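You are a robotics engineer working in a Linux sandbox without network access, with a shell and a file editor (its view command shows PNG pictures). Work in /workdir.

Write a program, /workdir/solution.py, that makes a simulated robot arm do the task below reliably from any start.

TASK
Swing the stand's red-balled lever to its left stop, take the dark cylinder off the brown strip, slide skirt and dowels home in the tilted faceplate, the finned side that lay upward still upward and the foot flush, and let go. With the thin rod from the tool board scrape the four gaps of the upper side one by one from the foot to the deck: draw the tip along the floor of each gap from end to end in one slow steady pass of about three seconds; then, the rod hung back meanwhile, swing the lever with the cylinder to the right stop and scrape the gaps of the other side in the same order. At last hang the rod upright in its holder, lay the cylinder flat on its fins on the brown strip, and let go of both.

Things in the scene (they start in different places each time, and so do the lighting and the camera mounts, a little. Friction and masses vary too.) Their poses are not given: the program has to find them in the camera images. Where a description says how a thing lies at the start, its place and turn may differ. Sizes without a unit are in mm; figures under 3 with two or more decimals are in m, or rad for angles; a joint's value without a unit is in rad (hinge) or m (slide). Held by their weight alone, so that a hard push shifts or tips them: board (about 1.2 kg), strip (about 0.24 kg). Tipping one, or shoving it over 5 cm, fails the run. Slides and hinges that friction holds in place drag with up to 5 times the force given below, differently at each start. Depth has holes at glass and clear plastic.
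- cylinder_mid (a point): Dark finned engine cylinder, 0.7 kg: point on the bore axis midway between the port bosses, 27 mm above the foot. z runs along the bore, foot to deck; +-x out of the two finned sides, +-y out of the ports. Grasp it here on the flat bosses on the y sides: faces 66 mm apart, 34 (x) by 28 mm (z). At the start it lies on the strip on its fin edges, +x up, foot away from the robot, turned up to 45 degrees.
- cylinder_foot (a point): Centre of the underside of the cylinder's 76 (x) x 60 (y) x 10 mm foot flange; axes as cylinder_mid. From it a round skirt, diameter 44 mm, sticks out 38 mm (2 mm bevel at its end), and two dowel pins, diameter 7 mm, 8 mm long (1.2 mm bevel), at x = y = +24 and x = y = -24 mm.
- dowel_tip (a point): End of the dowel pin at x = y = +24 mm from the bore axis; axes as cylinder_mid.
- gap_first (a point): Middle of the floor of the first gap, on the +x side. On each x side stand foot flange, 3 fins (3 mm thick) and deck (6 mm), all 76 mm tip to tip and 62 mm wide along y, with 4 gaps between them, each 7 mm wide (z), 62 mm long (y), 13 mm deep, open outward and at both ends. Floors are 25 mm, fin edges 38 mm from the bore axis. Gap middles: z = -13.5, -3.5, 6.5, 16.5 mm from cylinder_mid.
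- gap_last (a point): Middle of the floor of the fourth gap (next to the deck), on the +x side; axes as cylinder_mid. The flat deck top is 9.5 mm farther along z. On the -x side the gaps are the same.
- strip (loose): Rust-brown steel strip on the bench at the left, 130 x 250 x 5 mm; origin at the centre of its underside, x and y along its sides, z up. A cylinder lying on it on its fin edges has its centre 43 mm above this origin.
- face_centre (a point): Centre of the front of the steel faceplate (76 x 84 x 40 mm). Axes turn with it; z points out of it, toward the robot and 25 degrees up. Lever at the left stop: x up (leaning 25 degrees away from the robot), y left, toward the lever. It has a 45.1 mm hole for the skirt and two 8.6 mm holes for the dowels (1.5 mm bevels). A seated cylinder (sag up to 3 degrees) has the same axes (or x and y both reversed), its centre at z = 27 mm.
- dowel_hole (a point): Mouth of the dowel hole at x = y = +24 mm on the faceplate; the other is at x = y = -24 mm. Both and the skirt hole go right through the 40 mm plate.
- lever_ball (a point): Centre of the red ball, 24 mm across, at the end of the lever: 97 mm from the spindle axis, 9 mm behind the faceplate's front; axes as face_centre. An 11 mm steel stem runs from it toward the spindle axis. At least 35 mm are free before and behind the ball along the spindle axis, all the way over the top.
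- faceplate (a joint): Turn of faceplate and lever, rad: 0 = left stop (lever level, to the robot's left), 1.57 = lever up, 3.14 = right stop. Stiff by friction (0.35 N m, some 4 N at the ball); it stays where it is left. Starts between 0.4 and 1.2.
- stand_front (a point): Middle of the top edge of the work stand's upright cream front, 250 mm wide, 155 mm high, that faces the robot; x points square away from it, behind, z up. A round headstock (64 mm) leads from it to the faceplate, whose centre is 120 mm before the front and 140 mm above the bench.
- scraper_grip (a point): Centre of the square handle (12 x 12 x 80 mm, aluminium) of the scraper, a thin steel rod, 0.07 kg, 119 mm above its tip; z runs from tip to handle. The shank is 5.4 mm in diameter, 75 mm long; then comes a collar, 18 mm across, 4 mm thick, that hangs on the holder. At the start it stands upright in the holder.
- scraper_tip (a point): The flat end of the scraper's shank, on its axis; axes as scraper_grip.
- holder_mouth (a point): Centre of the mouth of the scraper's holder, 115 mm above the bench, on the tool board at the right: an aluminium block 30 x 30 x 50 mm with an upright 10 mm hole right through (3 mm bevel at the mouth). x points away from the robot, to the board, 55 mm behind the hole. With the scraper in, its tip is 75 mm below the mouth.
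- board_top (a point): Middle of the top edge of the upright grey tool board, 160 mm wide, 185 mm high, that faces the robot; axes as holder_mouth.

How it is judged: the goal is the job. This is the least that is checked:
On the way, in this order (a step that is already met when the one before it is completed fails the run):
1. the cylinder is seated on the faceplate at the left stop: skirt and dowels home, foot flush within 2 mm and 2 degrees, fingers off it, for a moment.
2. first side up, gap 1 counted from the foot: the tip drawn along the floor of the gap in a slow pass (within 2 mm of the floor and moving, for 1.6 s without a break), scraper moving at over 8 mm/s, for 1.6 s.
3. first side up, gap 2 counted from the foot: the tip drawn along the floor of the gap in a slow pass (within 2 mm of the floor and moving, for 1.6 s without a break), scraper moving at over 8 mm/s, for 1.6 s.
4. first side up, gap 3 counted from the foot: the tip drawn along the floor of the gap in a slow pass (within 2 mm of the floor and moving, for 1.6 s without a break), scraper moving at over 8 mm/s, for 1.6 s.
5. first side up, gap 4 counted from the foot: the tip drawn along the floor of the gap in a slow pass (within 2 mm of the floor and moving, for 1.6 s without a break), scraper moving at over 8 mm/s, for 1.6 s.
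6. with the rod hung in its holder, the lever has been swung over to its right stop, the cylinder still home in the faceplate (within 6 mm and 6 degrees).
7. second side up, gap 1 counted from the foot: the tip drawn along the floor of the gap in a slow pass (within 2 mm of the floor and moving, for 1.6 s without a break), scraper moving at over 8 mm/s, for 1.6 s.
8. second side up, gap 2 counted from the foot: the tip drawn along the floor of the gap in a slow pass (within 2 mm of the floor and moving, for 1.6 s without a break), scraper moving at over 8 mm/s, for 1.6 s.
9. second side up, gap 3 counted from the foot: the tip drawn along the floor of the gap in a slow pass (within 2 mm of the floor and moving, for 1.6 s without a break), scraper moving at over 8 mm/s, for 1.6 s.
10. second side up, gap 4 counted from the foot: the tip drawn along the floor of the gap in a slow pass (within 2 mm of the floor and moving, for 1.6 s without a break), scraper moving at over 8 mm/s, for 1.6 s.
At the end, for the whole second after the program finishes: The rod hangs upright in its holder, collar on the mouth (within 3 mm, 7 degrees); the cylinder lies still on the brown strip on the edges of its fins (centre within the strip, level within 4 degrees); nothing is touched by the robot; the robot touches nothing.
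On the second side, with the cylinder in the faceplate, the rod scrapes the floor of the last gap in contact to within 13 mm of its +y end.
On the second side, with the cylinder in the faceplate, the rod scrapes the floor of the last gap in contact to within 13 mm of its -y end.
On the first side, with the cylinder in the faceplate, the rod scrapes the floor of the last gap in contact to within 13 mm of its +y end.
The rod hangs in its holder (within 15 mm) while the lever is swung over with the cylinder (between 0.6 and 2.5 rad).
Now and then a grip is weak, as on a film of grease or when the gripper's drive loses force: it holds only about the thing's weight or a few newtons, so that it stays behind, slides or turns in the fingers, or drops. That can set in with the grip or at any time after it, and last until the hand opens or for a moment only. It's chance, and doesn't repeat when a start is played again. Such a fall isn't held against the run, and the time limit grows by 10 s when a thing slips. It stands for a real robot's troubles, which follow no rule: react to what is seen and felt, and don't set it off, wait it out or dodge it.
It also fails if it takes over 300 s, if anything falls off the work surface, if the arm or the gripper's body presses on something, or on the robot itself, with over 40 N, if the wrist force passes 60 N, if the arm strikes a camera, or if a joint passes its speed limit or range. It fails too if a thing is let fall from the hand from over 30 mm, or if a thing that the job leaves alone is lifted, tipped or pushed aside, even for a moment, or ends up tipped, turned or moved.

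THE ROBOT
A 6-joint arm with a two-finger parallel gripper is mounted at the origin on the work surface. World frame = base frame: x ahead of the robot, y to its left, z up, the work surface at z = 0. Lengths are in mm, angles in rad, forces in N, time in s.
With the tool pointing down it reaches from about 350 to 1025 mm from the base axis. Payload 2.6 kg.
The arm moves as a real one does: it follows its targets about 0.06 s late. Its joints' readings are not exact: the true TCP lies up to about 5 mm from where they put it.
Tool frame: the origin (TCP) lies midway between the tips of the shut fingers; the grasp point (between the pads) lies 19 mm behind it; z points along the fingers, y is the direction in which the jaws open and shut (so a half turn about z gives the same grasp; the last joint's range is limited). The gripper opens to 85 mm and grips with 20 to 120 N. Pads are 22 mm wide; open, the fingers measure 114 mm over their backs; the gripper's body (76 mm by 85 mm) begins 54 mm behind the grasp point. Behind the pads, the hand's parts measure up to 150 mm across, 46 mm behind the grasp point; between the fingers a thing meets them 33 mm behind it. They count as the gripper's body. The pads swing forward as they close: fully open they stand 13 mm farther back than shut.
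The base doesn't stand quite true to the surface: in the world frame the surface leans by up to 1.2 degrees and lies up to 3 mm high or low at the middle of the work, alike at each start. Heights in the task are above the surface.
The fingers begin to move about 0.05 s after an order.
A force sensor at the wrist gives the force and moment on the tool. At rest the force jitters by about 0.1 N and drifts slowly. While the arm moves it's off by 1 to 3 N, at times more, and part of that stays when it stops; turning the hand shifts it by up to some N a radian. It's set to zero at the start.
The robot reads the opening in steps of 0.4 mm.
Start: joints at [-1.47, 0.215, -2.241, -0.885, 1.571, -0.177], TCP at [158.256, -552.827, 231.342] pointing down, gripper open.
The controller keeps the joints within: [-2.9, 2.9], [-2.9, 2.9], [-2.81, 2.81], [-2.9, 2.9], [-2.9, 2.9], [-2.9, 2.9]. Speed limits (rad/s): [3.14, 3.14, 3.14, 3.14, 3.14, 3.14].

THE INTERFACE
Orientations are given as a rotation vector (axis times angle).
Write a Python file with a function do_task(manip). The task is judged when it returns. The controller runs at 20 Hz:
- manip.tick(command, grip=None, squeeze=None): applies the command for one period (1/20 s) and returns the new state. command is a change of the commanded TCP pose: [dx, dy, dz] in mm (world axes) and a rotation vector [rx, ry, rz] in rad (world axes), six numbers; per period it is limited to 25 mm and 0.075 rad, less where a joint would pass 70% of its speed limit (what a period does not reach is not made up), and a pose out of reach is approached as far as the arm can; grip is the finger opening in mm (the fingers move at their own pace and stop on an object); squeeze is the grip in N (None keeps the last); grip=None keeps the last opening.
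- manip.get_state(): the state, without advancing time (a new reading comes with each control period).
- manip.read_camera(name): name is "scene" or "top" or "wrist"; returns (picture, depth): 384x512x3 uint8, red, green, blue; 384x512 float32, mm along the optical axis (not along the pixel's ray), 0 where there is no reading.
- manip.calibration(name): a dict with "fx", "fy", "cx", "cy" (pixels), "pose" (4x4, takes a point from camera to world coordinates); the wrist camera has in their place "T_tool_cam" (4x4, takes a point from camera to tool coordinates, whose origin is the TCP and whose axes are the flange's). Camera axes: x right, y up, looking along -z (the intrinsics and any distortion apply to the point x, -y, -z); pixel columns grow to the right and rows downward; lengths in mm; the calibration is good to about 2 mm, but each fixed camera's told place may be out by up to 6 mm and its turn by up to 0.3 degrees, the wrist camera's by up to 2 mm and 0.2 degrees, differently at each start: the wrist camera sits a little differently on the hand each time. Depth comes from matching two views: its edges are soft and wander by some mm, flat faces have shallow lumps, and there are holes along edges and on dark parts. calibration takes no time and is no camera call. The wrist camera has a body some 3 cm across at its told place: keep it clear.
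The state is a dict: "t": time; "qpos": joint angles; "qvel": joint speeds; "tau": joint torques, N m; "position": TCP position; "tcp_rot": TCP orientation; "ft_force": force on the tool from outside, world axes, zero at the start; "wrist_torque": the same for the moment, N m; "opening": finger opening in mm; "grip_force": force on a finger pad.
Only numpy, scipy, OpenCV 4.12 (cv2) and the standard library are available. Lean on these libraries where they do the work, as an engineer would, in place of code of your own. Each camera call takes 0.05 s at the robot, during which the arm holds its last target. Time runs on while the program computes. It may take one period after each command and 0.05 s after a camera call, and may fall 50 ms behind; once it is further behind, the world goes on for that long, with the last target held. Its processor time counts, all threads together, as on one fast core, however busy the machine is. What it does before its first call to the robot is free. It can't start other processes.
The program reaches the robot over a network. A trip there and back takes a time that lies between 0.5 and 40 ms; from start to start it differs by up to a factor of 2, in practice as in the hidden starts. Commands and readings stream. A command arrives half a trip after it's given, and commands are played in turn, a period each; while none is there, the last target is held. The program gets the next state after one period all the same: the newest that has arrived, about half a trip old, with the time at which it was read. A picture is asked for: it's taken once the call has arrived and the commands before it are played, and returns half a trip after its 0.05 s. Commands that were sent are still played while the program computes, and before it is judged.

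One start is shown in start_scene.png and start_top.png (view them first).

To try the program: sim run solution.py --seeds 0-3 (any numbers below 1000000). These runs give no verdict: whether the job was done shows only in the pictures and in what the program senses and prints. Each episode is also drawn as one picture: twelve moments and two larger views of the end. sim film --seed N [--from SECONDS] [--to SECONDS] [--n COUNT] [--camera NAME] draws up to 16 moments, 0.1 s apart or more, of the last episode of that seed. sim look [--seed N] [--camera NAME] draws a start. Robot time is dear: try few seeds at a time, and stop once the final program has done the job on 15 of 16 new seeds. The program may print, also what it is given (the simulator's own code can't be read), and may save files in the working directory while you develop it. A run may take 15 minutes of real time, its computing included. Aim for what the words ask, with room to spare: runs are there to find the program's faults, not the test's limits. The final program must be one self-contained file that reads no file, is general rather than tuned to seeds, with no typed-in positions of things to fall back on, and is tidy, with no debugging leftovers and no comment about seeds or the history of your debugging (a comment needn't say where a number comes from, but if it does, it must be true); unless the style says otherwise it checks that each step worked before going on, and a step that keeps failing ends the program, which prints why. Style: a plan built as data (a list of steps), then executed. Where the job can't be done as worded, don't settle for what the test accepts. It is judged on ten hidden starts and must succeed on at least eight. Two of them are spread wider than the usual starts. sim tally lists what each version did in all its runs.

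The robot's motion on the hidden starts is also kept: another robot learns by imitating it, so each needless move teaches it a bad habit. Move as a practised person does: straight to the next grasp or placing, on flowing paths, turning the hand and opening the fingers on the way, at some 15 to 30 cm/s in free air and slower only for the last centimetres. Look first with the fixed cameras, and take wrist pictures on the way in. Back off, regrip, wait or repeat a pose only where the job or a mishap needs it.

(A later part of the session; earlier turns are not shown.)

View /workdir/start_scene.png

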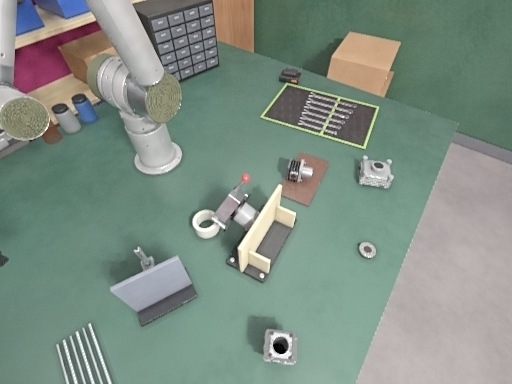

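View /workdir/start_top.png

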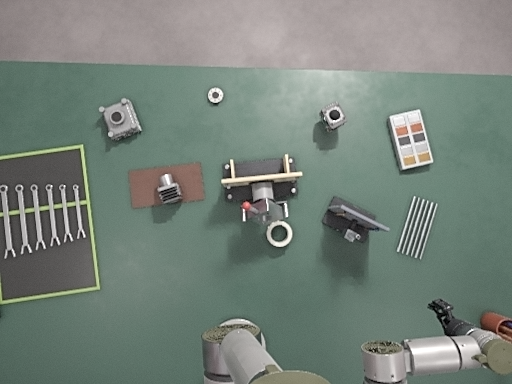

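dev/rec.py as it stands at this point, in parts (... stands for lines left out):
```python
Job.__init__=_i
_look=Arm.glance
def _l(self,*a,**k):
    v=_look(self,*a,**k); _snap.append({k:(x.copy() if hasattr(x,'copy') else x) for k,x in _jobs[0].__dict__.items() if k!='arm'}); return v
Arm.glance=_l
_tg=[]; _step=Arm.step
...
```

```bash
cd /workdir; cat > solution.py <<'E'
"""Seat a finned cylinder in a work stand, scrape its gaps on both sides, and put everything back.

The job is the list PLAN at the end of this file. Each step checks its own result; if it fails, its remedy
is run and it is tried again. Poses are 4x4 matrices in the robot's frame, lengths are in mm, forces in N.
"""
from collections import namedtuple

import cv2
import numpy as np
from scipy.optimize import least_squares
from scipy.spatial.transform import Rotation, Slerp

DT = 0.05
X, Y, Z = np.eye(3)


class StepFailed(Exception):
    """A step did not have the result it should have."""


def require(condition, complaint):
    if not condition:
        raise StepFailed(complaint)


# ---------------------------------------------------------------- geometry

def pose(position=(0, 0, 0), rotvec=(0, 0, 0)):
    T = np.eye(4)
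    T[:3, :3] = Rotation.from_rotvec(rotvec).as_matrix()
    T[:3, 3] = position
    return T


def turn(rotvec):
    return pose(rotvec=rotvec)


def shifted(T, offset):
    """T moved by an offset given in world axes."""
    return pose(offset) @ T


def backed(hand, distance):
    """A pose of the hand, drawn back along its fingers."""
    return hand @ pose(-distance * Z)


def inverse(T):
    return np.linalg.inv(T)


def to_world(T, points):
    return np.asarray(points, float) @ T[:3, :3].T + T[:3, 3]


def to_local(T, points):
    return (points - T[:3, 3]) @ T[:3, :3]


def rotvec_of(T):
    return Rotation.from_matrix(T[:3, :3]).as_rotvec()


def difference(T, origin):
    """Shift and rotation vector from one pose to another, in world axes."""
    return np.r_[T[:3, 3] - origin[:3, 3], rotvec_of(T @ inverse(origin))]


def close_to(T, other, distance, angle):
    d = difference(T, other)
    return np.linalg.norm(d[:3]) < distance and np.linalg.norm(d[3:]) < angle


def heading(axis):
    return np.arctan2(axis[1], axis[0])


def wrap(angle, period):
    return (angle + period / 2) % period - period / 2


def within(points, centre, half):
    """The points inside a box."""
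    return points[(np.abs(points - centre) < half).all(axis=1)]


def middle(values):
    """Halfway between the two ends of a spread of values, stragglers aside."""
    return np.percentile(values, (1, 99), axis=0).mean(axis=0)


# ---------------------------------------------------------------- the things

FACE_ON_STAND = pose((-120, 0, 140), np.radians(25 - 90) * Y)   # seen from the bench below the stand's front
BALL = np.array([0, 97.0, -9.0])          # in the faceplate's frame
LEFT, RIGHT = 0.0, np.pi                  # the lever's stops

LYING = turn(-np.pi / 2 * Y)              # the cylinder on its fins, foot toward +x
FOOT, SKIRT = 27.0, 38.0                  # from its middle to its foot, and on to the skirt's end
GAPS = (-13.5, -3.5, 6.5, 16.5)
FLOOR, FIN_EDGE = 25.0, 38.0
CYLINDER_WEIGHT = 6.9

SHANK, HANDLE_TOP = 75.0, 88.0            # below and above the collar's underside, the origin of the rod's frame
TIP = np.array([0, 0, -SHANK])

# Orientations of the hand, and its poses in the frames of the things it holds.
HAND_DOWN = turn(np.pi * X)
JAWS_ON_BOSSES = turn(-np.pi / 2 * Y) @ turn(np.pi * Z)         # these two point along -x of cylinder or faceplate
JAWS_ALONG_BORE = JAWS_ON_BOSSES @ turn(np.pi / 2 * Z)
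CYLINDER_GRASP = pose((-9, 0, 0)) @ JAWS_ON_BOSSES
ROD_GRASP = pose((0, 0, 44)) @ HAND_DOWN

FAST, CARRY, NEAR = 280.0, 230.0, 110.0   # mm/s
TURN_RATE = 1.15                          # rad/s
TRAVEL_HEIGHT = 220.0                     # the fingertips pass over everything at this height
PASS_END, BESIDE = 28.0, 37.0             # y of the rod's axis at a gap's end, and clear of the fins
PASS_TIME, PASS_FORCE = 3.0, 6.0


# Shapes are signed distances of points given in the thing's frame.

def box(P, centre, half):
    q = np.abs(P - centre) - half
    return np.linalg.norm(np.maximum(q, 0), axis=1) + np.minimum(q.max(axis=1), 0)


def pin(P, centre, radius, half_length):
    """A round bar along z."""
    P = P - centre
    a, b = np.hypot(P[:, 0], P[:, 1]) - radius, np.abs(P[:, 2]) - half_length
    return np.hypot(np.maximum(a, 0), np.maximum(b, 0)) + np.minimum(np.maximum(a, b), 0)


def stand_shape(P, lever):
    """Faceplate, ball, headstock and front, in the frame that the faceplate has at the left stop."""
    Q = to_local(turn(-lever * Z), P)
    plate = np.maximum(box(Q, (0, 0, -20), (38, 42, 20)), 22.55 - np.hypot(Q[:, 0], Q[:, 1]))
    return np.minimum.reduce([plate, np.linalg.norm(Q - BALL, axis=1) - 12, pin(P, (0, 0, -95), 32, 50),
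                              box(to_world(FACE_ON_STAND, P), (6, 0, 85), (6, 125, 70))])


def cylinder_outline(P):
    """The cylinder with its gaps filled in, for coarse fits."""
    return np.minimum(box(P, (0, 0, -0.5), (38, 31, 26.5)), pin(P, (0, 0, -46), 22, 19))


def cylinder_shape(P):
    from_fin = P - np.outer(np.clip(np.round((P[:, 2] - 1.5) / 10), -1, 1) * 10, Z)
    return np.minimum.reduce([box(P, (0, 0, -22), (38, 30, 5)), box(from_fin, (0, 0, 1.5), (38, 31, 1.5)),
                              box(P, (0, 0, 23), (38, 31, 3)), box(P, (0, 0, 0), (25, 25, 24)),
                              box(P, (0, 0, 0), (17, 33, 14)), pin(P, (0, 0, -46), 22, 19)])


def rod_shape(P):
    return np.minimum.reduce([box(P, (0, 0, 44), (6, 6, 40)), pin(P, (0, 0, 86), 4.5, 2), pin(P, (0, 0, 2), 9, 2),
                              pin(P, TIP / 2, 2.7, SHANK / 2)])


Fit = namedtuple("Fit", "pose extra support")


def fit(shape, points, start, spread, extra=(), gates=(12, 3.5), count=700):
    """Fit a shape to the depth points that lie within ever narrower gates of it.

    `spread` is the expected error of `start` in its six coordinates (0: held fixed), followed by that of the
    shape's `extra` parameters. The fit's support is the number of points that end up on the shape.
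    """
    spread = np.asarray(spread, float)
    free = spread > 0

    def unpack(u):
        x = np.zeros(len(spread))
        x[free] = u * spread[free]
        return start @ pose(x[:3], x[3:6]), np.add(extra, x[6:])

    def distance(u, P):
        T, more = unpack(u)
        return shape(to_local(T, P), *more)

    u = np.zeros(free.sum())
    points = points[np.abs(distance(u, points)) < gates[0] + 8]
    for gate in gates:
        P = points[np.abs(distance(u, points)) < gate]
        P = P[::len(P) // count + 1]
        if len(P) < 20:
            return Fit(*unpack(u), 0)
        u = least_squares(lambda v: np.r_[distance(v, P), 2 * v], u, loss="soft_l1", f_scale=0.8,
                          ftol=1e-3, max_nfev=10).x
    return Fit(*unpack(u), int((np.abs(distance(u, points)) < 1.5).sum()))


def likeliest(shape, points, guesses):
    """Of many poses, the one in which the shape passes near the most points."""
    points = points[::len(points) // 400 + 1]
    return min(guesses, key=lambda T: np.minimum(np.abs(shape(to_local(T, points))), 8).sum())


# ---------------------------------------------------------------- pictures

class View:
    """One picture with its depth, placed in the world."""

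    def __init__(self, picture, depth, calibration, camera):
        self.picture, self.depth, self.camera = picture, depth, camera
        self.focal = np.array([calibration["fx"], -calibration["fy"]])
        self.centre = np.array([calibration["cx"], calibration["cy"]])
        rows, columns = np.indices(depth.shape)
        rays = np.dstack([(columns - self.centre[0]) / self.focal[0], (rows - self.centre[1]) / self.focal[1],
                          -np.ones(depth.shape)])
        self.cloud = to_world(camera, rays * depth[..., None])
        self.valid = depth > 0
        self.red, self.green, self.blue = picture.astype(np.float32).transpose(2, 0, 1)

    def is_smooth(self):
        """Pixels whose depth is not blurred across an edge."""
        kernel = np.ones((5, 5), np.uint8)
        nearest = cv2.erode(np.where(self.valid, self.depth, np.float32(1e4)), kernel)
        return self.valid & (cv2.dilate(self.depth, kernel) - nearest < 0.06 * self.depth)

    def is_red(self):
        return self.valid & (self.red > 1.6 * self.green) & (self.red > 1.5 * self.blue) & (self.red > 40)

    def surface(self, centre, radius):
        P = self.cloud[self.is_smooth() & (np.abs(self.cloud[..., 2] - centre[2]) < radius)]
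        return P[np.linalg.norm(P - centre, axis=1) < radius]

    def sample(self, image, points):
        """Values of an image of this view at a 2-D array of world points."""
        q = to_local(self.camera, points)
        pixels = (self.centre + self.focal * q[..., :2] / -q[..., 2:]).astype(np.float32)
        return cv2.remap(image.astype(np.float32), pixels, None, cv2.INTER_LINEAR)


class Relief:
    """Heights of what stands on the bench, widened by a margin."""
    CELL, CORNER, SIZE = 5.0, np.array([-200, -1100]), (280, 440)

    def __init__(self, points):
        self.grid = np.zeros(self.SIZE, np.float32)
        np.maximum.at(self.grid, self.cells(points), points[:, 2])
        self.grid = cv2.dilate(self.grid, cv2.getStructuringElement(cv2.MORPH_ELLIPSE, (5, 5)))

    def cells(self, points):
        index = np.clip(((points[..., :2] - self.CORNER) / self.CELL).astype(int), 0, np.subtract(self.SIZE, 1))
        return index[..., 0], index[..., 1]

    def clearance(self, points):
        return points[..., 2] - self.grid[self.cells(points)]


def blobs(mask, least):
    """Connected regions of at least so many pixels, largest first."""
    _, labels, stats, _ = cv2.connectedComponentsWithStats(mask.astype(np.uint8))
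    areas = stats[:, cv2.CC_STAT_AREA]
    return [labels == i for i in np.argsort(-areas) if i and areas[i] >= least]


def bench_frame(points):
    """The frame on the bench's plane that lies nearest to the world frame."""
    P = points[np.abs(points[:, 2]) < 30][::9]
    for tolerance in (10, 4, 3, 2):
        A = np.c_[P[:, :2], np.ones(len(P))]
        plane = np.linalg.lstsq(A, P[:, 2], rcond=None)[0]
        P = P[np.abs(A @ plane - P[:, 2]) < tolerance]
    return pose((0, 0, plane[2]), (plane[1], -plane[0], 0))


def top_edges(cloud, mask, length):
    """For each upright of this length, the frame on the bench below its middle, x away from the robot."""
    frames = []
    for blob in blobs(mask, 30):
        P = cloud[blob][:, :2]
        mean = P.mean(axis=0)
        along = np.linalg.svd(P - mean, full_matrices=False)[2][0]
        across = np.array([along[1], -along[0]])
        extent = (P - mean) @ along
        if abs(np.ptp(extent) - length) < 0.25 * length:
            frames.append(pose((*(mean + along * middle(extent)), 0), heading(across * np.sign(across @ mean)) * Z))
    return frames


def finger_middle(view):
    """The y at which a wrist view, placed in the tool frame, shows the middle between the fingers."""
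    P = within(view.cloud[view.valid], (11, 0, -25), (6, 70, 13))
    sides = [P[P[:, 1] > 0], P[P[:, 1] < 0]]
    require(min(map(len, sides)) > 100, "the wrist camera does not show the fingers")
    return np.mean([Q[Q[:, 0] > np.percentile(Q[:, 0], 70) - 1.5, 1].mean() for Q in sides])


def gap_shift(view, image, cylinder, across, along, reach):
    """How far along the bore an image shows fins (high) and gaps (low) from their expected place, and how well."""
    z = np.arange(*along, 0.1)
    metal = (np.abs(z[:, None] - GAPS).min(axis=1) > 3.5) & (z < 26)
    margin = round(reach / 0.1)
    y, z = np.meshgrid(np.arange(*across), along[0] + 0.1 * np.arange(-margin, len(z) + margin), indexing="ij")
    profile = view.sample(image, to_world(cylinder, np.dstack([np.full(z.shape, FIN_EDGE - 2), y, z]))).mean(axis=0)
    match = cv2.matchTemplate(profile[None], metal.astype(np.float32)[None], cv2.TM_CCOEFF_NORMED)[0]
    return 0.1 * (match.argmax() - margin), match.max()


def shank_shift(view, rod):
    """How far along the rod's y axis the two edges of its shank show from their expected place."""
    z, y = np.meshgrid(np.arange(3, 30, 1.5) - SHANK, 0.1 * np.arange(-45, 46), indexing="ij")
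    strip = view.sample(view.picture, to_world(rod, np.dstack([np.zeros(z.shape), y, z])))
    edges = np.linalg.norm(strip[:, 10:] - strip[:, :-10], axis=2)
    pairs = np.sqrt(edges[:, :-54] * edges[:, 54:]).mean(axis=0)
    return 0.1 * (pairs.argmax() - len(pairs) // 2)


# ---------------------------------------------------------------- the arm

JOINT_AXES = np.array([Z, Y, -Y, Y, Z, -Y])       # with all joints at zero
JOINT_POINTS = np.array([(0, 0, 0), (0, 0, 325.2), (0, 0, 769.1), (0, 0, 1143.1), (0, 101.5, 0), (0, 0, 1377.6)])
START = (158.256, -552.827, 231.342)              # the TCP as the controller has it at the start, pointing down
STICTION = np.array([2.9, 3.7, 3.3, 3.9, 3.3, 2.8]) * 1e-3      # servo error at which each joint starts to move
SERVO_CATCH_UP = 0.2                              # share of its error that a servo's integrator takes on per period
SERVO_HOLD_FORCE = 4.0                            # contact force from which the integrators are about to stand still
SENSOR = np.array([0, 0, -219.0])                 # the point that wrist moments refer to, in the tool frame


def jacobian(joints, tcp):
    T, columns = np.eye(4), []
    for axis, point, angle in zip(JOINT_AXES, JOINT_POINTS, joints):
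        direction = T[:3, :3] @ axis
        columns.append(np.r_[np.cross(direction, tcp - to_world(T, point)), direction])
        T = T @ pose(point, axis * angle) @ pose(-point)
    return np.array(columns).T


def smooth_path(start, legs, blend):
    """One pose per period through (pose, speed) legs, with corners and ends rounded over `blend` seconds."""
    poses = np.array([start] + [T for T, _ in legs])
    rotations = Rotation.from_matrix(poses[:, :3, :3])
    lengths = np.linalg.norm(np.diff(poses[:, :3, 3], axis=0), axis=1)
    angles = (rotations[1:] * rotations[:-1].inv()).magnitude()
    times = np.r_[0, np.cumsum(np.maximum(lengths / [v for _, v in legs], angles / TURN_RATE) + 1e-4)]
    window = np.hanning(round(blend / DT) + 2)[1:-1]
    t = np.clip(DT * np.arange(2 - len(window), np.ceil(times[-1] / DT) + len(window)), 0, times[-1])
    quaternions = Slerp(times, rotations)(t).as_quat()
    quaternions[1:] *= np.cumprod(np.sign((quaternions[1:] * quaternions[:-1]).sum(axis=1)))[:, None]
    columns = [np.interp(t, times, c) for c in poses[:, :3, 3].T] + list(quaternions.T)
    rows = np.array([np.convolve(c, window / window.sum(), "valid") for c in columns]).T
    return [pose(p, r) for p, r in zip(rows[:, :3], Rotation.from_quat(rows[:, 3:]).as_rotvec())]


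class Arm:
    """Keeps the hand's target pose and moves it, freely or giving way to contact."""

    def __init__(self, manip):
        self.manip = manip
        self.state = manip.get_state()
        self.target = self.sent = pose(START, heading(self.hand[:3, 0]) * Z) @ HAND_DOWN
        self.friction, self.integral = np.zeros(6), np.zeros(6)
        self.force_zero, self.moment_zero = np.zeros(3), np.zeros(3)
        self.mount = None                         # the wrist camera in the tool frame
        self.grip = None                          # width and squeeze while something is grasped

    @property
    def hand(self):
        return pose(self.state["position"], self.state["tcp_rot"])

    @property
    def opening(self):
        return self.state["opening"]

    @property
    def force(self):
        return self.state["ft_force"] - self.force_zero

    def moment_about(self, point):
        lever = to_world(self.hand, SENSOR) - point
        return 1000 * (self.state["wrist_torque"] - self.moment_zero) + np.cross(lever, self.force)

    def tare(self):
        self.force_zero, self.moment_zero = self.state["ft_force"].copy(), self.state["wrist_torque"].copy()

    def step(self, target, grip=None, squeeze=None, touching=True):
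        """Go to a nearby target in one period.

        A joint that reverses sticks for some millimetres of the hand's travel, so the command leads the target
        by the servo error that gets each joint moving, until the servo's own integrator has taken that on.
        """
        J = jacobian(self.state["qpos"], self.state["position"])
        motion = np.linalg.solve(J, difference(target, self.target))
        self.friction = np.clip(self.friction + 15 * motion, -STICTION, STICTION)
        lead = self.friction - self.integral
        if not touching or np.linalg.norm(self.force) < SERVO_HOLD_FORCE:
            self.integral += SERVO_CATCH_UP * lead
        sent = turn(J[3:] @ lead) @ target
        sent[:3, 3] = target[:3, 3] + J[:3] @ lead
        self.state = self.manip.tick(difference(sent, self.sent), grip, squeeze)
        self.target, self.sent = target, sent

    def settle(self):
        """Let the arm catch up in free air, and take the force it then reads as zero."""
        for _ in range(8):
            self.step(self.target, touching=False)
            if np.abs(self.state["qvel"]).max() < 0.012:
                break
        if not close_to(self.hand, self.target, 6, 0.03):       # the controller has left out part of a move
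            self.target, self.sent = self.hand, self.hand @ inverse(self.target) @ self.sent
        self.tare()

    def move(self, *legs, blend=0.5, grip=None, grip_after=0.0, limit=25, wary=True):
        """Move through free air. Stops at a force above `limit`, and if the grip on a held thing gives way."""
        for i, T in enumerate(smooth_path(self.target, legs, blend)):
            stride = difference(T, self.target)
            self.step(T, grip if i * DT >= grip_after else None, touching=False)
            if np.linalg.norm(self.force) > limit:
                self.step(shifted(self.target, -2 * stride[:3]))
                raise StepFailed("the hand ran into something")
            if self.grip and not (self.holds_firmly() if wary else self.holds()):
                for share in (0.7, 0.4, 0.15):
                    self.step(shifted(self.target, share * stride[:3]), touching=False)
                raise StepFailed("the grip gave way")

    def give(self, axes, gain=0.02, slack=1.5):
        """The displacement for one period that eases the contact force along the given unit vectors."""
        axes = np.atleast_2d(axes)
        f = axes @ self.force
        return np.clip(gain * (f - np.clip(f, -slack, slack)), -0.6, 0.6) @ axes

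    def lower(self, down, force, reach):
        """Creep on until the force is felt; False if it is not within reach."""
        for _ in range(round(reach / 0.7)):
            self.step(shifted(self.target, 0.7 * down))
            if self.force @ down < -force:
                return True
        return False

    def grasp(self, width, squeeze):
        """Shut the fingers, gently at the end, centring the hand on what they meet."""
        jaws = self.target[:3, 1]
        order = width + 6
        for _ in range(60):
            centred = abs(self.force @ jaws) < 4
            if centred and self.state["grip_force"] > 12 or order < width - 4:
                break
            if centred and self.opening < order + 5:
                order -= 1
            self.step(shifted(self.target, self.give(jaws, gain=0.03)), order, 20)
        for _ in range(8):
            self.step(shifted(self.target, self.give(self.target[:3, 1:3].T)), 0, squeeze)
            if self.state["grip_force"] > 0.8 * squeeze:
                break
        self.grip = width, squeeze
        require(self.holds_firmly(), "the fingers have no firm hold")

    def holds(self):
        return self.grip is not None and -9 < self.opening - self.grip[0] < 6 and self.state["grip_force"] > 0.05

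    def holds_firmly(self):
        return self.holds() and -5 < self.opening - self.grip[0] < 2 and self.state["grip_force"] > 0.5 * self.grip[1]

    def release(self, opening):
        """Start to open the fingers, and wait until they are off the thing."""
        self.grip, clear = None, min(self.opening + 8, opening - 2)
        for _ in range(20):
            self.step(self.target, opening, touching=False)
            if self.opening > clear:
                break
        self.tare()

    def overview(self):
        calibration = self.manip.calibration("top")
        return View(*self.manip.read_camera("top"), calibration, calibration["pose"])

    def glance(self):
        """A wrist view. The first one also serves to centre the camera on the fingers."""
        picture, depth = self.manip.read_camera("wrist")
        calibration = self.manip.calibration("wrist")
        self.state = self.manip.get_state()
        if self.mount is None:
            told = calibration["T_tool_cam"]
            self.mount = shifted(told, -finger_middle(View(picture, depth, calibration, told)) * Y)
        return View(picture, depth, calibration, self.hand @ self.mount)

    def inspect(self):
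        self.settle()
        return self.glance()


# ---------------------------------------------------------------- the scene

class Scene:
    """Where the things are, as last seen."""

    def __init__(self, view):
        """Find everything roughly in a view from above."""
        reach = np.hypot(view.cloud[..., 0], view.cloud[..., 1])
        area = view.valid & (view.cloud[..., 0] > 200) & (reach > 300) & (reach < 1000)
        self.bench = bench_frame(view.cloud[area])
        P = to_local(self.bench, view.cloud)
        height, r, g, b = P[..., 2], view.red, view.green, view.blue

        cream = area & (np.abs(height - 150) < 14) & (r > 1.06 * b) & (g > 1.04 * b) & (r < 1.3 * g)
        fronts = top_edges(P, cream, 240)
        balls = blobs(area & view.is_red() & (height > 110), 6)
        require(fronts and balls, "the stand is not to be seen")
        self.face = self.bench @ fronts[0] @ pose(-6 * X) @ FACE_ON_STAND     # as at the left stop
        self.lever = self.lever_angle(np.median(view.cloud[balls[0]], axis=0) - 9 * Z)

        off_stand = np.linalg.norm(view.cloud - self.face[:3, 3], axis=2) > 115
        boards = top_edges(P, area & off_stand & (np.abs(height - 182) < 14), 150)
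        require(boards, "the tool board is not to be seen")
        self.holder = self.bench @ boards[0] @ pose((-60, 0, 115))

        brown = [P[m][:, :2] for m in blobs(area & (np.abs(height - 5) < 8) & (r > 1.05 * g) & (r > 1.05 * b), 150)]
        require(brown, "the strip is not to be seen")
        strip = np.vstack([q for q in brown if np.linalg.norm(q.mean(axis=0) - brown[0].mean(axis=0)) < 220])
        self.strip = self.bench @ pose((*cv2.minAreaRect(strip.astype(np.float32))[0], 0))

        lumps = [view.cloud[m] for m in blobs(area & (height > 45) & (height < 95), 150)]
        lumps = [Q for Q in lumps if np.linalg.norm(Q.mean(axis=0) - self.strip[:3, 3]) < 170]
        require(lumps, "the cylinder is not to be seen")
        self.cylinder = self.lying_cylinder(lumps[0], np.radians(np.arange(-84, 85, 6)))
        self.fixtures = view.cloud[view.valid & (reach > 250) & (height < 200)
                                   & (np.linalg.norm(view.cloud - self.cylinder[:3, 3], axis=2) > 80)]

    @property
    def up(self):
        return self.bench[:3, 2]

    @property
    def plate(self):
        return self.face @ turn(-self.lever * Z)

    def height(self, points):
        return to_local(self.bench, points)[..., 2]

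    def lever_angle(self, ball):
        x, y, _ = to_local(self.face, ball)
        return np.pi / 2 - np.arctan2(y, x)

    def short_of_home(self, cylinder):
        """How far a cylinder stands out of the faceplate; infinite if it is off the spindle axis."""
        x, y, z = to_local(self.face, cylinder[:3, 3])
        return z - FOOT if np.hypot(x, y) < 25 else np.inf

    def hanging_rod(self):
        """The rod in its holder, turned so that the hand need not spin on its way to the gaps."""
        return self.holder @ turn((heading(-self.face[:3, 1]) - heading(self.holder[:3, 0])) * Z)

    def lying_cylinder(self, points, headings):
        """The cylinder on its fins that best explains a lump of depth points."""
        x, y, _ = to_local(self.bench, points).mean(axis=0)
        guesses = [self.bench @ pose((x, y, 42), a * Z) @ LYING @ pose(13 * Z) for a in headings]
        return fit(cylinder_outline, points, likeliest(cylinder_outline, points, guesses), (0, 10, 10, 0.2, 0, 0)).pose

    def align(self, view):
        """Move the rough scene to where the wrist camera sees bench and stand."""
        bench = bench_frame(view.cloud[view.valid & (view.depth < 600)])
        level = bench @ inverse(self.bench)
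        self.bench, self.face = bench, level @ self.face
        rough = self.face[:3, 3]
        self.face = shifted(self.face, self.see_ball(view) - to_world(self.plate, BALL))
        self.see_stand(view, (8, 8, 8, 0.03, 0.01, 0, 0.15))
        error = self.face[:3, 3] - rough
        level = shifted(level, error - (error @ self.up) * self.up)
        self.holder, self.strip, self.cylinder = level @ self.holder, level @ self.strip, level @ self.cylinder
        self.fixtures = to_world(level, self.fixtures)

    def see_ball(self, view):
        P = view.cloud[view.is_red()]
        Q = to_local(self.face, P)
        P = P[(np.abs(np.hypot(Q[:, 0], Q[:, 1]) - BALL[1]) < 40) & (np.abs(Q[:, 2] - BALL[2]) < 40) & (Q[:, 0] > -30)]
        require(len(P) > 60, "the lever's ball is not to be seen")
        front = np.median(P, axis=0)
        ray = front - view.camera[:3, 3]
        return least_squares(lambda c: np.linalg.norm(P[::4] - c, axis=1) - 12, front + 9 * ray / np.linalg.norm(ray),
                             loss="cauchy").x

    def see_stand(self, view, spread):
        seen = fit(stand_shape, view.surface(self.face[:3, 3], 200), self.face, spread, (self.lever,), count=900)
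        print("stand", (inverse(self.face) @ seen.pose)[:3, 3], np.degrees(seen.extra), seen.support)  # DEBUG
        require(seen.support > 2000, "the faceplate is not where it should be")
        self.face, (self.lever,) = seen.pose, seen.extra

    def see_plate_sides(self, view):
        """Centre the faceplate between the ends of its top, which a view from above shows best."""
        top = within(to_local(self.plate, view.cloud[view.valid]), (38, 0, -12), (3, 55, 10))
        require(len(top) > 1000, "the faceplate's top is not to be seen")
        print("sides", middle(top[:, 1]).round(2))  # DEBUG
        self.face = shifted(self.face, middle(top[:, 1]) * self.plate[:3, 1])

    def cylinder_points(self, view, centre):
        P = view.surface(centre, 100)
        return P[(self.height(P) > 12) & (stand_shape(to_local(self.face, P), self.lever) > 2)]

    def see_cylinder(self, view, guess, spread):
        points = self.cylinder_points(view, guess[:3, 3])
        rough = fit(cylinder_outline, points, guess, spread, gates=(12,), count=500).pose
        seen = fit(cylinder_shape, points, rough, spread, gates=(4, 2.5))
        print("cyl", (inverse(guess) @ seen.pose)[:3, 3], np.degrees(rotvec_of(inverse(guess) @ seen.pose)), seen.support)  # DEBUG
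        require(seen.support > 2500, "the cylinder is not where it should be")
        return seen.pose

    def see_fins(self, view, guess, reach):
        """The cylinder in the faceplate, +x up, found by its fins up to `reach` along the bore from the guess."""
        relief = np.where(view.valid, np.clip(to_local(guess, view.cloud)[..., 0], FLOOR, FIN_EDGE), FLOOR)
        shift, match = gap_shift(view, relief, guess, (-18, 18), (-24, 34), reach)
        require(match > 0.5, "the cylinder's fins are not to be seen")
        T = guess @ pose(shift * Z)
        points = to_world(T, within(to_local(T, view.surface(T[:3, 3], 70)), (30, 0, 2), (12, 40, 28)))
        T = fit(cylinder_shape, points, T, (3, 3, 1, 0.01, 0.03, 0.04), gates=(5, 3)).pose
        print("fins", round(shift, 1), round(match, 2), (inverse(guess) @ T)[:3, 3], np.degrees(rotvec_of(inverse(guess) @ T)))  # DEBUG
        return T

    def see_gaps(self, view):
        """The seated cylinder, +x up, with its gaps placed to a fraction of a millimetre."""
        T = self.see_fins(view, self.face @ pose(FOOT * Z), 9)
        shift, match = gap_shift(view, view.green, T, (-20, 20), (-19, 22), 1.5)
        top = within(to_local(T, view.cloud[view.valid]), (FIN_EDGE, 0, -22), (4, 45, 3))
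        require(len(top) > 50, "the cylinder's foot is not to be seen")
        print("gaps", round(shift, 1), round(float(match), 2), middle(top[:, 1]).round(1))  # DEBUG
        return T @ pose((0, middle(top[:, 1]), shift if match > 0.7 else 0))

    def see_holder(self, view):
        P = within(to_local(self.holder, view.cloud[view.valid]), (0, 0, 0), (30, 35, 12))
        require(len(P) > 200, "the holder is not to be seen")
        counts, edges = np.histogram(P[:, 2], 24)
        top = P[np.abs(P[:, 2] - edges[counts.argmax()] - 0.5) < 2]
        print("holder", middle(top[:, :2]), np.median(top[:, 2]).round(1), np.ptp(np.percentile(top[:, :2], (1, 99), axis=0), axis=0))  # DEBUG
        self.holder = self.holder @ pose((*middle(top[:, :2]), np.median(top[:, 2])))

    def see_hanging_rod(self, view):
        """The rod in its holder, or None; of its square handle's four turns, the nearest to `hanging_rod`."""
        base = self.hanging_rod()
        points = view.surface(base[:3, 3], 100)
        points = points[to_local(base, points)[:, 2] > 10]
        seen = max((fit(rod_shape, points, base @ turn(a * Z), (3, 3, 0, 0, 0, 0.5), gates=(6, 2), count=300)
                    for a in (-0.4, 0.4)), key=lambda f: f.support)
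        spin = rotvec_of(inverse(base) @ seen.pose)[2]
        print("rod", (inverse(base) @ seen.pose)[:3, 3], np.degrees(spin).round(1), seen.support)  # DEBUG
        return seen.pose @ turn((wrap(spin, np.pi / 2) - spin) * Z) if seen.support > 120 else None

    def newcomers(self, view, lowest, highest, least):
        """Lumps of depth points between two heights that were not there at the start."""
        height = self.height(view.cloud)
        new = view.valid & (Relief(self.fixtures).clearance(view.cloud) > 3) & (height > lowest) & (height < highest)
        return [view.cloud[m] for m in blobs(new, least)]


# ---------------------------------------------------------------- the job

class Job:
    """The actions that the plan is made of."""

    def __init__(self, manip):
        self.arm = Arm(manip)
        self.scene = None
        self.held = None          # pose of the thing in the hand, in the tool frame
        self.work = None          # the seated cylinder as the rod meets it, upper side +x
        self.rod_hangs = True

    # -- ways about the bench

    def raised(self, height=TRAVEL_HEIGHT):
        """The hand drawn back along its fingers until it is at least so high."""
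        T = self.arm.target
        return backed(T, max(0, (self.scene.height(T[:3, 3]) - height) / (T[:3, 2] @ self.scene.up)))

    def passing(self, start, end, y, least_x=-np.inf, least_z=-np.inf):
        """The leg to where the hand's straight way crosses y of the faceplate, moved out to pass clear of it."""
        face = self.scene.face
        a, b = to_local(face, start[:3, 3]), to_local(face, end[:3, 3])
        if (a[1] - y) * (b[1] - y) >= 0:
            return []
        share = (y - a[1]) / (b[1] - a[1])
        T = turn(share * rotvec_of(end @ inverse(start))) @ start
        T[:3, 3] = to_world(face, np.maximum(a + share * (b - a), (least_x, -np.inf, least_z)))
        return [(T, CARRY if self.arm.grip else FAST)]

    def let_go_and_rise(self, opening):
        self.arm.release(opening)
        self.held = None
        self.arm.move((self.raised(), CARRY), limit=40)

    def search_view(self):
        """A wrist view from high above the place where the hand is."""
        x, y, _ = self.arm.target[:3, 3]
        outward = np.array([x, y]) / np.hypot(x, y)
        above = pose((*outward * max(np.hypot(x, y) - 30, 380), 310), heading(outward) * Z) @ HAND_DOWN
        self.arm.move((self.raised(), CARRY), (above, FAST), grip=85, grip_after=0.5)
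        return self.arm.inspect()

    # -- looking

    def survey(self):
        self.scene = Scene(self.arm.overview())

    def approach_stand(self):
        arm, scene = self.arm, self.scene
        spot = scene.face @ pose(to_world(turn(-scene.lever * Z), BALL) + (35, -5, 70)) @ JAWS_ALONG_BORE @ turn(X / 4)
        spot[2, 3] = max(spot[2, 3], scene.holder[2, 3] + HANDLE_TOP + 40)
        arm.move((spot, FAST), blend=0.7, grip=44)
        scene.align(arm.inspect())

    # -- the lever

    def ball_grasp(self, lever):
        """The hand on the ball, jaws along the spindle, leaning left to keep its body off the tool board."""
        return self.scene.face @ pose(to_world(turn(-lever * Z), BALL), Z / 4) @ JAWS_ALONG_BORE @ pose(16 * Z)

    def swing_lever(self, stop):
        arm, scene = self.arm, self.scene
        way = -1 if stop == LEFT else 1
        # The ball creeps across the pads as it turns between them, so it starts off their middle.
        grasp = self.ball_grasp(scene.lever) @ pose(-2.5 * way * X)
        if stop == LEFT:
            legs = [(backed(grasp, 50), CARRY)]
        else:
            clear, hover = self.raised(), backed(grasp, 70)
            legs = [(clear, CARRY), *self.passing(clear, hover, -30, least_x=70), (hover, FAST)]
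        arm.move(*legs, (grasp, NEAR), grip=44)
        arm.settle()
        arm.grasp(24, 45)

        offset = arm.target[:3, 3] - self.ball_grasp(scene.lever)[:3, 3]
        speed, drag = 0.0, []
        while True:
            to_go = way * (stop - scene.lever) * BALL[1]
            speed = min(speed + 15, 150, np.sqrt(15 ** 2 + 500 * max(to_go, 0)))
            scene.lever += way * speed * DT / BALL[1]
            axes = scene.plate[:3, :3].T
            offset += arm.give(axes[1:], gain=0.04)
            arm.step(shifted(self.ball_grasp(scene.lever), offset))
            resisting = -way * arm.force @ axes[0]
            if to_go > 0:
                drag.append(resisting)
            elif to_go < -16 or resisting > np.median(drag[-8:] or [15]) + 5:
                break
            require(arm.holds(), "the ball slipped out of the fingers")
            require(np.linalg.norm(arm.force) < 42, "the lever is too stiff")
        arm.release(44)
        scene.lever = scene.lever_angle(scene.see_ball(arm.glance()))
        print("lever", np.array([to_go, resisting, np.median(drag[-8:] or [0]), np.degrees(scene.lever)]))  # DEBUG
        require(abs(scene.lever - stop) < 0.05, "the lever is short of its stop")
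        scene.lever = stop

    def find_lever(self):
        arm, scene = self.arm, self.scene
        arm.release(44)
        y = np.clip(to_local(scene.face, arm.target[:3, 3])[1] + 20, -30, 90)
        arm.move((backed(arm.target, 50), CARRY), (scene.face @ pose((140, y, 35)) @ JAWS_ALONG_BORE, CARRY), limit=45)
        scene.lever = scene.lever_angle(scene.see_ball(arm.inspect()))

    # -- the cylinder

    def grasp_cylinder(self):
        """Take the cylinder by its bosses, be it lying or in the faceplate."""
        arm, scene = self.arm, self.scene
        hover = backed(scene.cylinder @ CYLINDER_GRASP, 80)
        clear = self.raised(180 if to_local(scene.face, arm.target[:3, 3])[1] > 60 else TRAVEL_HEIGHT)
        arm.move((clear, CARRY), *self.passing(clear, hover, -90, least_x=65), (hover, FAST), grip=85, grip_after=0.4)
        if scene.short_of_home(scene.cylinder) < SKIRT:
            scene.cylinder = scene.see_fins(arm.inspect(), scene.cylinder, 6)
        else:
            scene.cylinder = scene.see_cylinder(arm.inspect(), scene.cylinder, (4, 10, 10, 0.15, 0, 0))
        grasp = scene.cylinder @ CYLINDER_GRASP
        arm.move((backed(grasp, 52), NEAR), (grasp, NEAR), blend=0.4)
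        arm.settle()
        self.held = inverse(CYLINDER_GRASP)
        arm.grasp(66, 110)
        arm.force_zero -= CYLINDER_WEIGHT * Z

    def see_held_cylinder(self, view):
        """Update the cylinder's pose in the hand; True if it has hardly moved there."""
        expected = self.arm.hand @ self.held
        seen = self.scene.see_cylinder(view, expected, (4, 1, 4, 0.005, 0.1, 0.005))
        self.held = inverse(self.arm.hand) @ seen
        return close_to(seen, expected, 6, 0.08)

    def on_spindle(self, short):
        """The hand's pose with the held cylinder lined up with the faceplate, so far short of home."""
        scene = self.scene
        return scene.face @ pose((FOOT + short) * Z, -wrap(scene.lever, np.pi) * Z) @ inverse(self.held)

    def present_cylinder(self):
        """Carry the cylinder round the lever to the mouth of the hole."""
        arm, scene = self.arm, self.scene
        if scene.short_of_home(scene.cylinder) < SKIRT:
            return
        lifted, ready = shifted(arm.target, 60 * scene.up), self.on_spindle(SKIRT + 12)
        arm.move((lifted, CARRY), *self.passing(lifted, ready, 175, least_z=92), (ready, CARRY), blend=0.6)
        view = arm.inspect()
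        require(self.see_held_cylinder(view), "the cylinder has slipped in the fingers")
        scene.see_stand(view, (3, 3, 3, 0.003, 0.003, 0, 0.05))
        scene.see_plate_sides(view)
        arm.move((self.on_spindle(SKIRT + 2), 60), blend=0.25)

    def seat_cylinder(self):
        arm, scene = self.arm, self.scene
        axes = scene.face[:3, :3].T
        short = scene.short_of_home(arm.target @ self.held)
        origin, stuck = shifted(arm.target, -short * axes[2]), 0
        while short > -7:
            push = arm.force @ axes[2]
            cylinder = arm.hand @ self.held
            if push > 8 and scene.short_of_home(cylinder) < 3.5:
                break
            speed = 18 if short > SKIRT - 5 else 45 if short > 11 else 20 if short > 2 else 10
            short -= DT * speed * np.clip(1 - push / 9, 0, 1)
            ease = arm.give(axes[:2], gain=0.03)
            if push > 4 and short > SKIRT - 8:
                # Caught on the rim: the moment about the skirt's end tells on which side.
                away = np.cross(arm.moment_about(to_world(cylinder, -(FOOT + SKIRT) * Z)), axes[2])
                ease = 0.12 * away / np.linalg.norm(away)
            origin = shifted(origin, ease)
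            arm.step(shifted(origin, short * axes[2]))
            stuck += push > 4
            require(arm.holds_firmly(), "the grip gave way")
            require(stuck < 50 and np.linalg.norm(arm.force) < 40, "the cylinder does not go in")
        print("seated", np.array([short, scene.short_of_home(cylinder), stuck]), axes @ arm.force)  # DEBUG
        seen = scene.see_fins(arm.glance(), arm.hand @ self.held, 6)
        print("home?", scene.short_of_home(seen).round(2))  # DEBUG
        require(scene.short_of_home(seen) < 2.5, "the cylinder is not home")
        scene.cylinder, self.held = seen, None
        arm.release(85)

    def draw_cylinder(self):
        """Pull the held cylinder out of the faceplate, if it is in it."""
        arm, scene = self.arm, self.scene
        axes, speed = scene.face[:3, :3].T, 0
        while scene.short_of_home(arm.target @ self.held) < SKIRT + 4:
            speed = min(speed + 10, 70)
            arm.step(shifted(arm.target, speed * DT * axes[2] + arm.give(axes[:2])))
            require(arm.holds_firmly(), "the grip gave way")
            require(np.linalg.norm(arm.force) < 40, "the cylinder sticks in the faceplate")

    def lay_cylinder(self, wary=True):
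        arm, scene = self.arm, self.scene
        lying = scene.strip @ pose(43 * Z, heading(-scene.face[:3, 2]) * Z) @ LYING
        hover = shifted(lying @ inverse(self.held), 30 * scene.up)
        if scene.height(arm.target[:3, 3]) < 80:
            clear = shifted(arm.target, 60 * scene.up)
        else:
            clear = shifted(arm.target, 12 * scene.face[:3, 2])
        arm.move((clear, NEAR), *self.passing(clear, hover, 175, least_z=92), (hover, CARRY), wary=wary)
        if not self.see_held_cylinder(arm.inspect()):
            self.held = inverse(arm.hand) @ self.find_held_cylinder()
        arm.move((shifted(lying @ inverse(self.held), 4 * scene.up), NEAR), blend=0.35, wary=False)
        require(arm.lower(-scene.up, 4, 12), "the cylinder does not meet the strip")
        arm.release(85)
        self.held = None
        arm.move((backed(arm.target, 85), CARRY))
        scene.cylinder = scene.see_cylinder(arm.inspect(), lying, (4, 6, 6, 0.1, 0.05, 0.05))
        require(self.cylinder_is_laid(), "the cylinder does not lie flat on the strip")

    def cylinder_is_laid(self):
        scene = self.scene
        x, y, z = to_local(scene.strip, scene.cylinder[:3, 3])
        level = scene.cylinder[:3, 0] @ scene.up > np.cos(0.05)
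        return self.held is None and np.hypot(x, y) < 35 and abs(z - 43) < 5 and level

    def find_held_cylinder(self):
        """The cylinder between the fingers, however it has slid or turned there."""
        hand, view = self.arm.hand, self.arm.glance()
        points = to_world(hand, within(to_local(hand, self.scene.cylinder_points(view, hand[:3, 3])),
                                       (20, 0, 20), (70, 31, 68)))
        guesses = [hand @ pose((x, 0, z)) @ inverse(JAWS_ON_BOSSES) @ turn(a * Y)
                   for x in range(-20, 31, 10) for z in range(-9, 40, 8) for a in np.arange(-0.75, 0.8, 0.25)]
        require(len(points) > 1000, "the cylinder is not to be seen in the hand")
        return self.scene.see_cylinder(view, likeliest(cylinder_outline, points, guesses), (5, 1, 5, 0.005, 0.2, 0.005))

    def free_cylinder(self):
        """After a mishap: have the cylinder at rest at a known place and the hand off it."""
        arm, scene = self.arm, self.scene
        if arm.holds():
            scene.cylinder = self.find_held_cylinder()
            self.held = inverse(arm.hand) @ scene.cylinder
            if scene.short_of_home(scene.cylinder) < SKIRT - 10 or scene.height(scene.cylinder[:3, 3]) < 50:
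                arm.release(85)
                self.held = None
            else:
                if scene.short_of_home(scene.cylinder) < SKIRT + 4:
                    arm.move((shifted(arm.target, 15 * scene.face[:3, 2]), 50), blend=0.2, limit=45, wary=False)
                self.lay_cylinder(wary=False)
            return
        arm.grip = self.held = None
        view = self.search_view()
        for lump in scene.newcomers(view, 25, 200, 400):
            if scene.height(lump).mean() > 110:
                guess = likeliest(cylinder_outline, lump, [scene.face @ pose((FOOT + d) * Z) for d in range(0, 38, 3)])
                spread = (3, 3, 5, 0.02, 0.05, 0.05)
            else:
                guess, spread = scene.lying_cylinder(lump, np.radians(np.arange(-180, 180, 8))), (5, 5, 5, 0.1, 0, 0)
            seen = fit(cylinder_outline, lump, guess, spread)
            print("lump", len(lump), lump.mean(0), seen.support, seen.pose[:3, 3], np.degrees(heading(-seen.pose[:3, 2])))  # DEBUG
            if seen.support > 0.35 * len(lump):
                scene.cylinder = seen.pose
                return
        raise StepFailed("the cylinder is not to be found on its fins")

    # -- the rod

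    def tip(self):
        """The rod's tip in the frame of the seated cylinder."""
        return to_local(self.work, to_world(self.arm.hand @ self.held, TIP))

    def tip_at(self, x, y, z):
        """The hand's pose that puts the rod's tip at a point of the seated cylinder."""
        return self.work @ pose((x, y, z)) @ JAWS_ALONG_BORE @ pose(-to_world(self.held, TIP))

    def over_holder(self, hand):
        """A pose of the hand at the holder, lifted until the rod has a free way to the cylinder."""
        scene = self.scene
        past_board = heading(to_local(scene.holder, scene.face[:3, 3])) > np.radians(75)
        return shifted(hand, (SHANK + (35 if past_board else 95)) * scene.up)

    def rod_over_stand(self, start, end):
        return self.passing(start, end, -55, least_x=FIN_EDGE + 18 + to_world(self.held, TIP)[2])

    def see_held_rod(self, view):
        """Update the rod's pose in the hand, however it has slid or turned; returns how far its tip has moved."""
        hand, before = self.arm.hand, self.held
        points = within(to_local(hand, view.surface(to_world(hand, 80 * Z), 100)), (0, 0, 90), (90, 12, 88))
        spread = (3, 0, 3, 0, 0.05, 0)
        seen = fit(rod_shape, points, before, spread, gates=(8, 3), count=300)
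        if seen.support < 200 or not close_to(seen.pose, before, 3, 0.04):
            guesses = [pose((x, 0, -19), a * Y) @ pose(z * Z) @ inverse(ROD_GRASP)
                       for x in (-6, 0, 6) for z in range(-10, 51, 5) for a in np.arange(-0.6, 0.61, 0.06)]
            require(len(points) > 60, "the rod is not to be seen in the hand")
            seen = fit(rod_shape, points, likeliest(rod_shape, points, guesses), spread, gates=(6, 3), count=300)
        print("held rod", (inverse(before) @ seen.pose)[:3, 3], np.degrees(rotvec_of(inverse(before) @ seen.pose))[1].round(1), seen.support)  # DEBUG
        require(seen.support > 100, "the rod is not to be seen in the hand")
        self.held = seen.pose
        return np.linalg.norm(to_world(self.held, TIP) - to_world(before, TIP))

    def look_at_holder(self):
        arm, scene = self.arm, self.scene
        hover = scene.hanging_rod() @ pose((HANDLE_TOP + 22) * Z) @ HAND_DOWN
        arm.move((self.raised(), CARRY), (hover, FAST), grip=36, grip_after=0.6)
        view = arm.inspect()
        scene.see_holder(view)
        return scene.see_hanging_rod(view)

    def take_rod(self):
        arm = self.arm
        rod = self.look_at_holder()
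        self.rod_hangs = False
        require(rod is not None, "the rod is not in its holder")
        arm.move((backed(rod @ ROD_GRASP, 42), NEAR), (rod @ ROD_GRASP, NEAR), blend=0.4)
        arm.settle()
        self.held = inverse(ROD_GRASP)
        arm.grasp(12, 90)

    def aim_rod(self):
        """Bring the rod over the left end of the gaps, where the camera sees both it and them."""
        arm, scene = self.arm, self.scene
        self.work = scene.face @ pose(FOOT * Z)
        hover = self.tip_at(FIN_EDGE + 14, BESIDE, GAPS[0])
        if self.rod_is_in_holder():
            out = self.over_holder(arm.target)
            arm.move((out, 170), *self.rod_over_stand(out, hover), (hover, CARRY))
        else:
            arm.move((self.tip_at(FIN_EDGE + 14, *self.tip()[1:]), 60), (hover, NEAR), blend=0.3)
        view = arm.inspect()
        self.see_held_rod(view)
        require(close_to(self.held, inverse(ROD_GRASP), 15, 0.1), "the rod has slipped in the fingers")
        print("shank", round(shank_shift(view, arm.hand @ self.held), 1))  # DEBUG
        self.held = self.held @ pose(shank_shift(view, arm.hand @ self.held) * Y)
        self.work = scene.see_gaps(view)

    def rod_is_in_holder(self):
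        x, y, z = to_local(self.scene.holder, to_world(self.arm.hand @ self.held, TIP))
        return np.hypot(x, y) < 20 and z < 0

    def scrape(self, gap):
        """Enter a gap at its nearer end and draw the tip along its floor, out of the other end."""
        arm = self.arm
        normal, _, sideways = self.work[:3, :3].T
        way = -np.sign(self.tip()[1])
        x, y, z = FLOOR + 2, -way * BESIDE, GAPS[gap]

        def advance(speed):
            nonlocal y, z
            y += way * speed * DT
            z += arm.give(sideways, slack=1) @ sideways
            arm.step(self.tip_at(x, y, z))
            require(arm.holds_firmly(), "the grip gave way")
            require(np.linalg.norm(arm.force) < 20, "the rod is caught")

        above = [(self.tip_at(FIN_EDGE + 3, y, z), 70)] if self.tip()[0] > FIN_EDGE else []
        arm.move(*above, (self.tip_at(x, y, z), 70), blend=0.25, limit=10)
        arm.tare()
        while way * y < -PASS_END - 0.1:
            advance((BESIDE - PASS_END) / 6 / DT)
        while arm.force @ normal < 2.5:
            x -= 0.5
            advance(0)
            require(x > FLOOR - 6, "the tip does not meet the floor")
        floor, adrift = self.tip()[0], 0
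        log = []  # DEBUG
        while way * y < PASS_END + 2:
            pressing = arm.force @ normal
            x += np.clip(0.02 * (pressing - PASS_FORCE), -0.3, 0.3)
            advance(2 * PASS_END / PASS_TIME)
            log.append(np.r_[self.tip() - (0, 0, GAPS[gap]), arm.force @ self.work[:3, :3]])  # DEBUG
            adrift = adrift + 1 if pressing < 1.5 else 0
            require(adrift < 8 and self.tip()[0] > floor - 5, "the tip has lost the floor")
        log = np.array(log); print("gap", gap, log[0, :3], log[-1, :3], "F", log[:, 3:].mean(0), log[2:, 3].min().round(1), log[:, 3].max().round(1))  # DEBUG
        arm.move((self.tip_at(floor + 2, way * BESIDE, z), 35), blend=0.15)
        held = self.held
        require(self.see_held_rod(arm.glance()) < 5, "the rod has slipped in the fingers")
        self.held, self.work = held, self.work @ pose((floor - FLOOR) * X)

    def regrip_rod(self):
        """Take a fresh grip while the rod stands on the floor of a gap."""
        arm = self.arm
        require(arm.holds(), "the rod has fallen")
        self.see_held_rod(arm.glance())
        x, y, _ = self.tip()
        if x < FLOOR + 3 and abs(y) < PASS_END + 2:
            arm.release(20)
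            arm.grasp(12, 90)
            self.see_held_rod(arm.glance())
        require(close_to(self.held, inverse(ROD_GRASP), 15, 0.1), "the rod sits askew in the fingers")

    def hang_rod(self, wary=True):
        arm, scene = self.arm, self.scene
        if not self.rod_is_in_holder():
            home = scene.hanging_rod() @ inverse(self.held)
            clear, over = shifted(arm.target, 35 * (arm.target @ self.held)[:3, 2]), self.over_holder(home)
            arm.move((clear, NEAR), *self.rod_over_stand(clear, over), (over, CARRY),
                     (shifted(home, (SHANK + 12) * scene.up), NEAR), wary=wary)
            view = arm.inspect()
            self.see_held_rod(view)
            scene.see_holder(view)
        home = scene.hanging_rod() @ inverse(self.held)
        mouth = [] if self.rod_is_in_holder() else [(shifted(home, (SHANK + 4) * scene.up), 70),
                                                    (shifted(home, (SHANK - 6) * scene.up), 50)]
        arm.move(*mouth, (shifted(home, 2.5 * scene.up), NEAR), blend=0.3, limit=8, wary=False)
        arm.lower(-scene.up, 2, 6)
        self.see_held_rod(arm.glance())
        print("hung", difference(arm.hand @ self.held, scene.hanging_rod()) * [1, 1, 1, 57, 57, 57], arm.force)  # DEBUG
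        require(close_to(arm.hand @ self.held, scene.hanging_rod(), 6, 0.12), "the rod is not down in its holder")
        arm.release(36)
        self.held, self.rod_hangs = None, True

    def stow_rod(self):
        """After a mishap: have the rod hanging in its holder and the hand off it."""
        arm = self.arm
        if arm.holds():
            self.see_held_rod(arm.glance())
            self.hang_rod(wary=False)
            return
        arm.grip = self.held = None
        self.rod_hangs = self.look_at_holder() is not None
        require(self.rod_hangs, "the rod has fallen")


# ---------------------------------------------------------------- the plan

# `remedies` holds the steps to run before the second try, the third, ...; the last of them serves all later tries.
# `goal` tells whether a remedy has already done what the step is for.
Step = namedtuple("Step", "name action arguments remedies goal", defaults=((), ([],), None))
TRIES = 5

FIND_LEVER = Step("find the lever", Job.find_lever)
FREE_CYLINDER = Step("get the hand off the cylinder", Job.free_cylinder)
GRASP_CYLINDER = Step("grasp the cylinder", Job.grasp_cylinder, remedies=([FREE_CYLINDER],))
PRESENT_CYLINDER = Step("carry the cylinder to the faceplate", Job.present_cylinder,
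                        remedies=([FREE_CYLINDER, GRASP_CYLINDER],))
DRAW_CYLINDER = Step("draw the cylinder out", Job.draw_cylinder, remedies=([FREE_CYLINDER, GRASP_CYLINDER],),
                     goal=Job.cylinder_is_laid)
STOW_ROD = Step("get the rod back into its holder", Job.stow_rod)
REGRIP_ROD = Step("regrip the rod", Job.regrip_rod)
TAKE_ROD = Step("take the rod", Job.take_rod, remedies=([STOW_ROD],))
AIM_ROD = Step("bring the rod to the gaps", Job.aim_rod, remedies=([STOW_ROD, TAKE_ROD],))

SCRAPE_UPPER_SIDE = [
    TAKE_ROD,
    AIM_ROD,
    *(Step(f"scrape gap {gap + 1}", Job.scrape, (gap,), ([REGRIP_ROD, AIM_ROD], [STOW_ROD, TAKE_ROD, AIM_ROD]))
      for gap in range(len(GAPS))),
    Step("hang the rod up", Job.hang_rod, remedies=([STOW_ROD],), goal=lambda job: job.rod_hangs),
]

PLAN = [
    Step("survey the bench", Job.survey),
    Step("approach the stand", Job.approach_stand),
    Step("swing the lever to its left stop", Job.swing_lever, (LEFT,), ([FIND_LEVER],)),
    GRASP_CYLINDER,
    PRESENT_CYLINDER,
    Step("seat the cylinder", Job.seat_cylinder, remedies=([FREE_CYLINDER, GRASP_CYLINDER, PRESENT_CYLINDER],)),
    *SCRAPE_UPPER_SIDE,
    Step("swing the lever to its right stop", Job.swing_lever, (RIGHT,), ([FIND_LEVER],)),
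    *SCRAPE_UPPER_SIDE,
    GRASP_CYLINDER,
    DRAW_CYLINDER,
    Step("lay the cylinder on the strip", Job.lay_cylinder, remedies=([FREE_CYLINDER, GRASP_CYLINDER, DRAW_CYLINDER],),
         goal=Job.cylinder_is_laid),
]


def carry_out(job, step):
    """Run a step, with its remedies if need be; False if it keeps failing."""
    remedy = []
    for attempt in range(TRIES):
        try:
            for part in [*remedy, step]:
                if step.goal and step.goal(job):
                    break
                print(f"{job.arm.state['t']:.1f} {part.name}")  # DEBUG
                part.action(job, *part.arguments)
            return True
        except StepFailed as failure:
            print(f"{job.arm.state['t']:.1f} s, could not {part.name}: {failure}")
            remedy = step.remedies[min(attempt, len(step.remedies) - 1)]
    return False


def do_task(manip):
    job = Job(manip)
    for step in PLAN:
        if not carry_out(job, step):
            print(f"Giving up: could not {step.name} in {TRIES} tries.")
            return
    print(f"Done after {job.arm.state['t']:.1f} s.")
E
python3 - <<'E'
r=open('dev/rec.py').read()
r=r.replace("_jobs[0].__dict__.items() if k!='arm'","{**_jobs[0].__dict__,**_jobs[0].scene.__dict__}.items() if k not in ('arm','scene','fixtures')")
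open('dev/rec.py','w').write(r)
E
bash dev/go.sh 3-4
```

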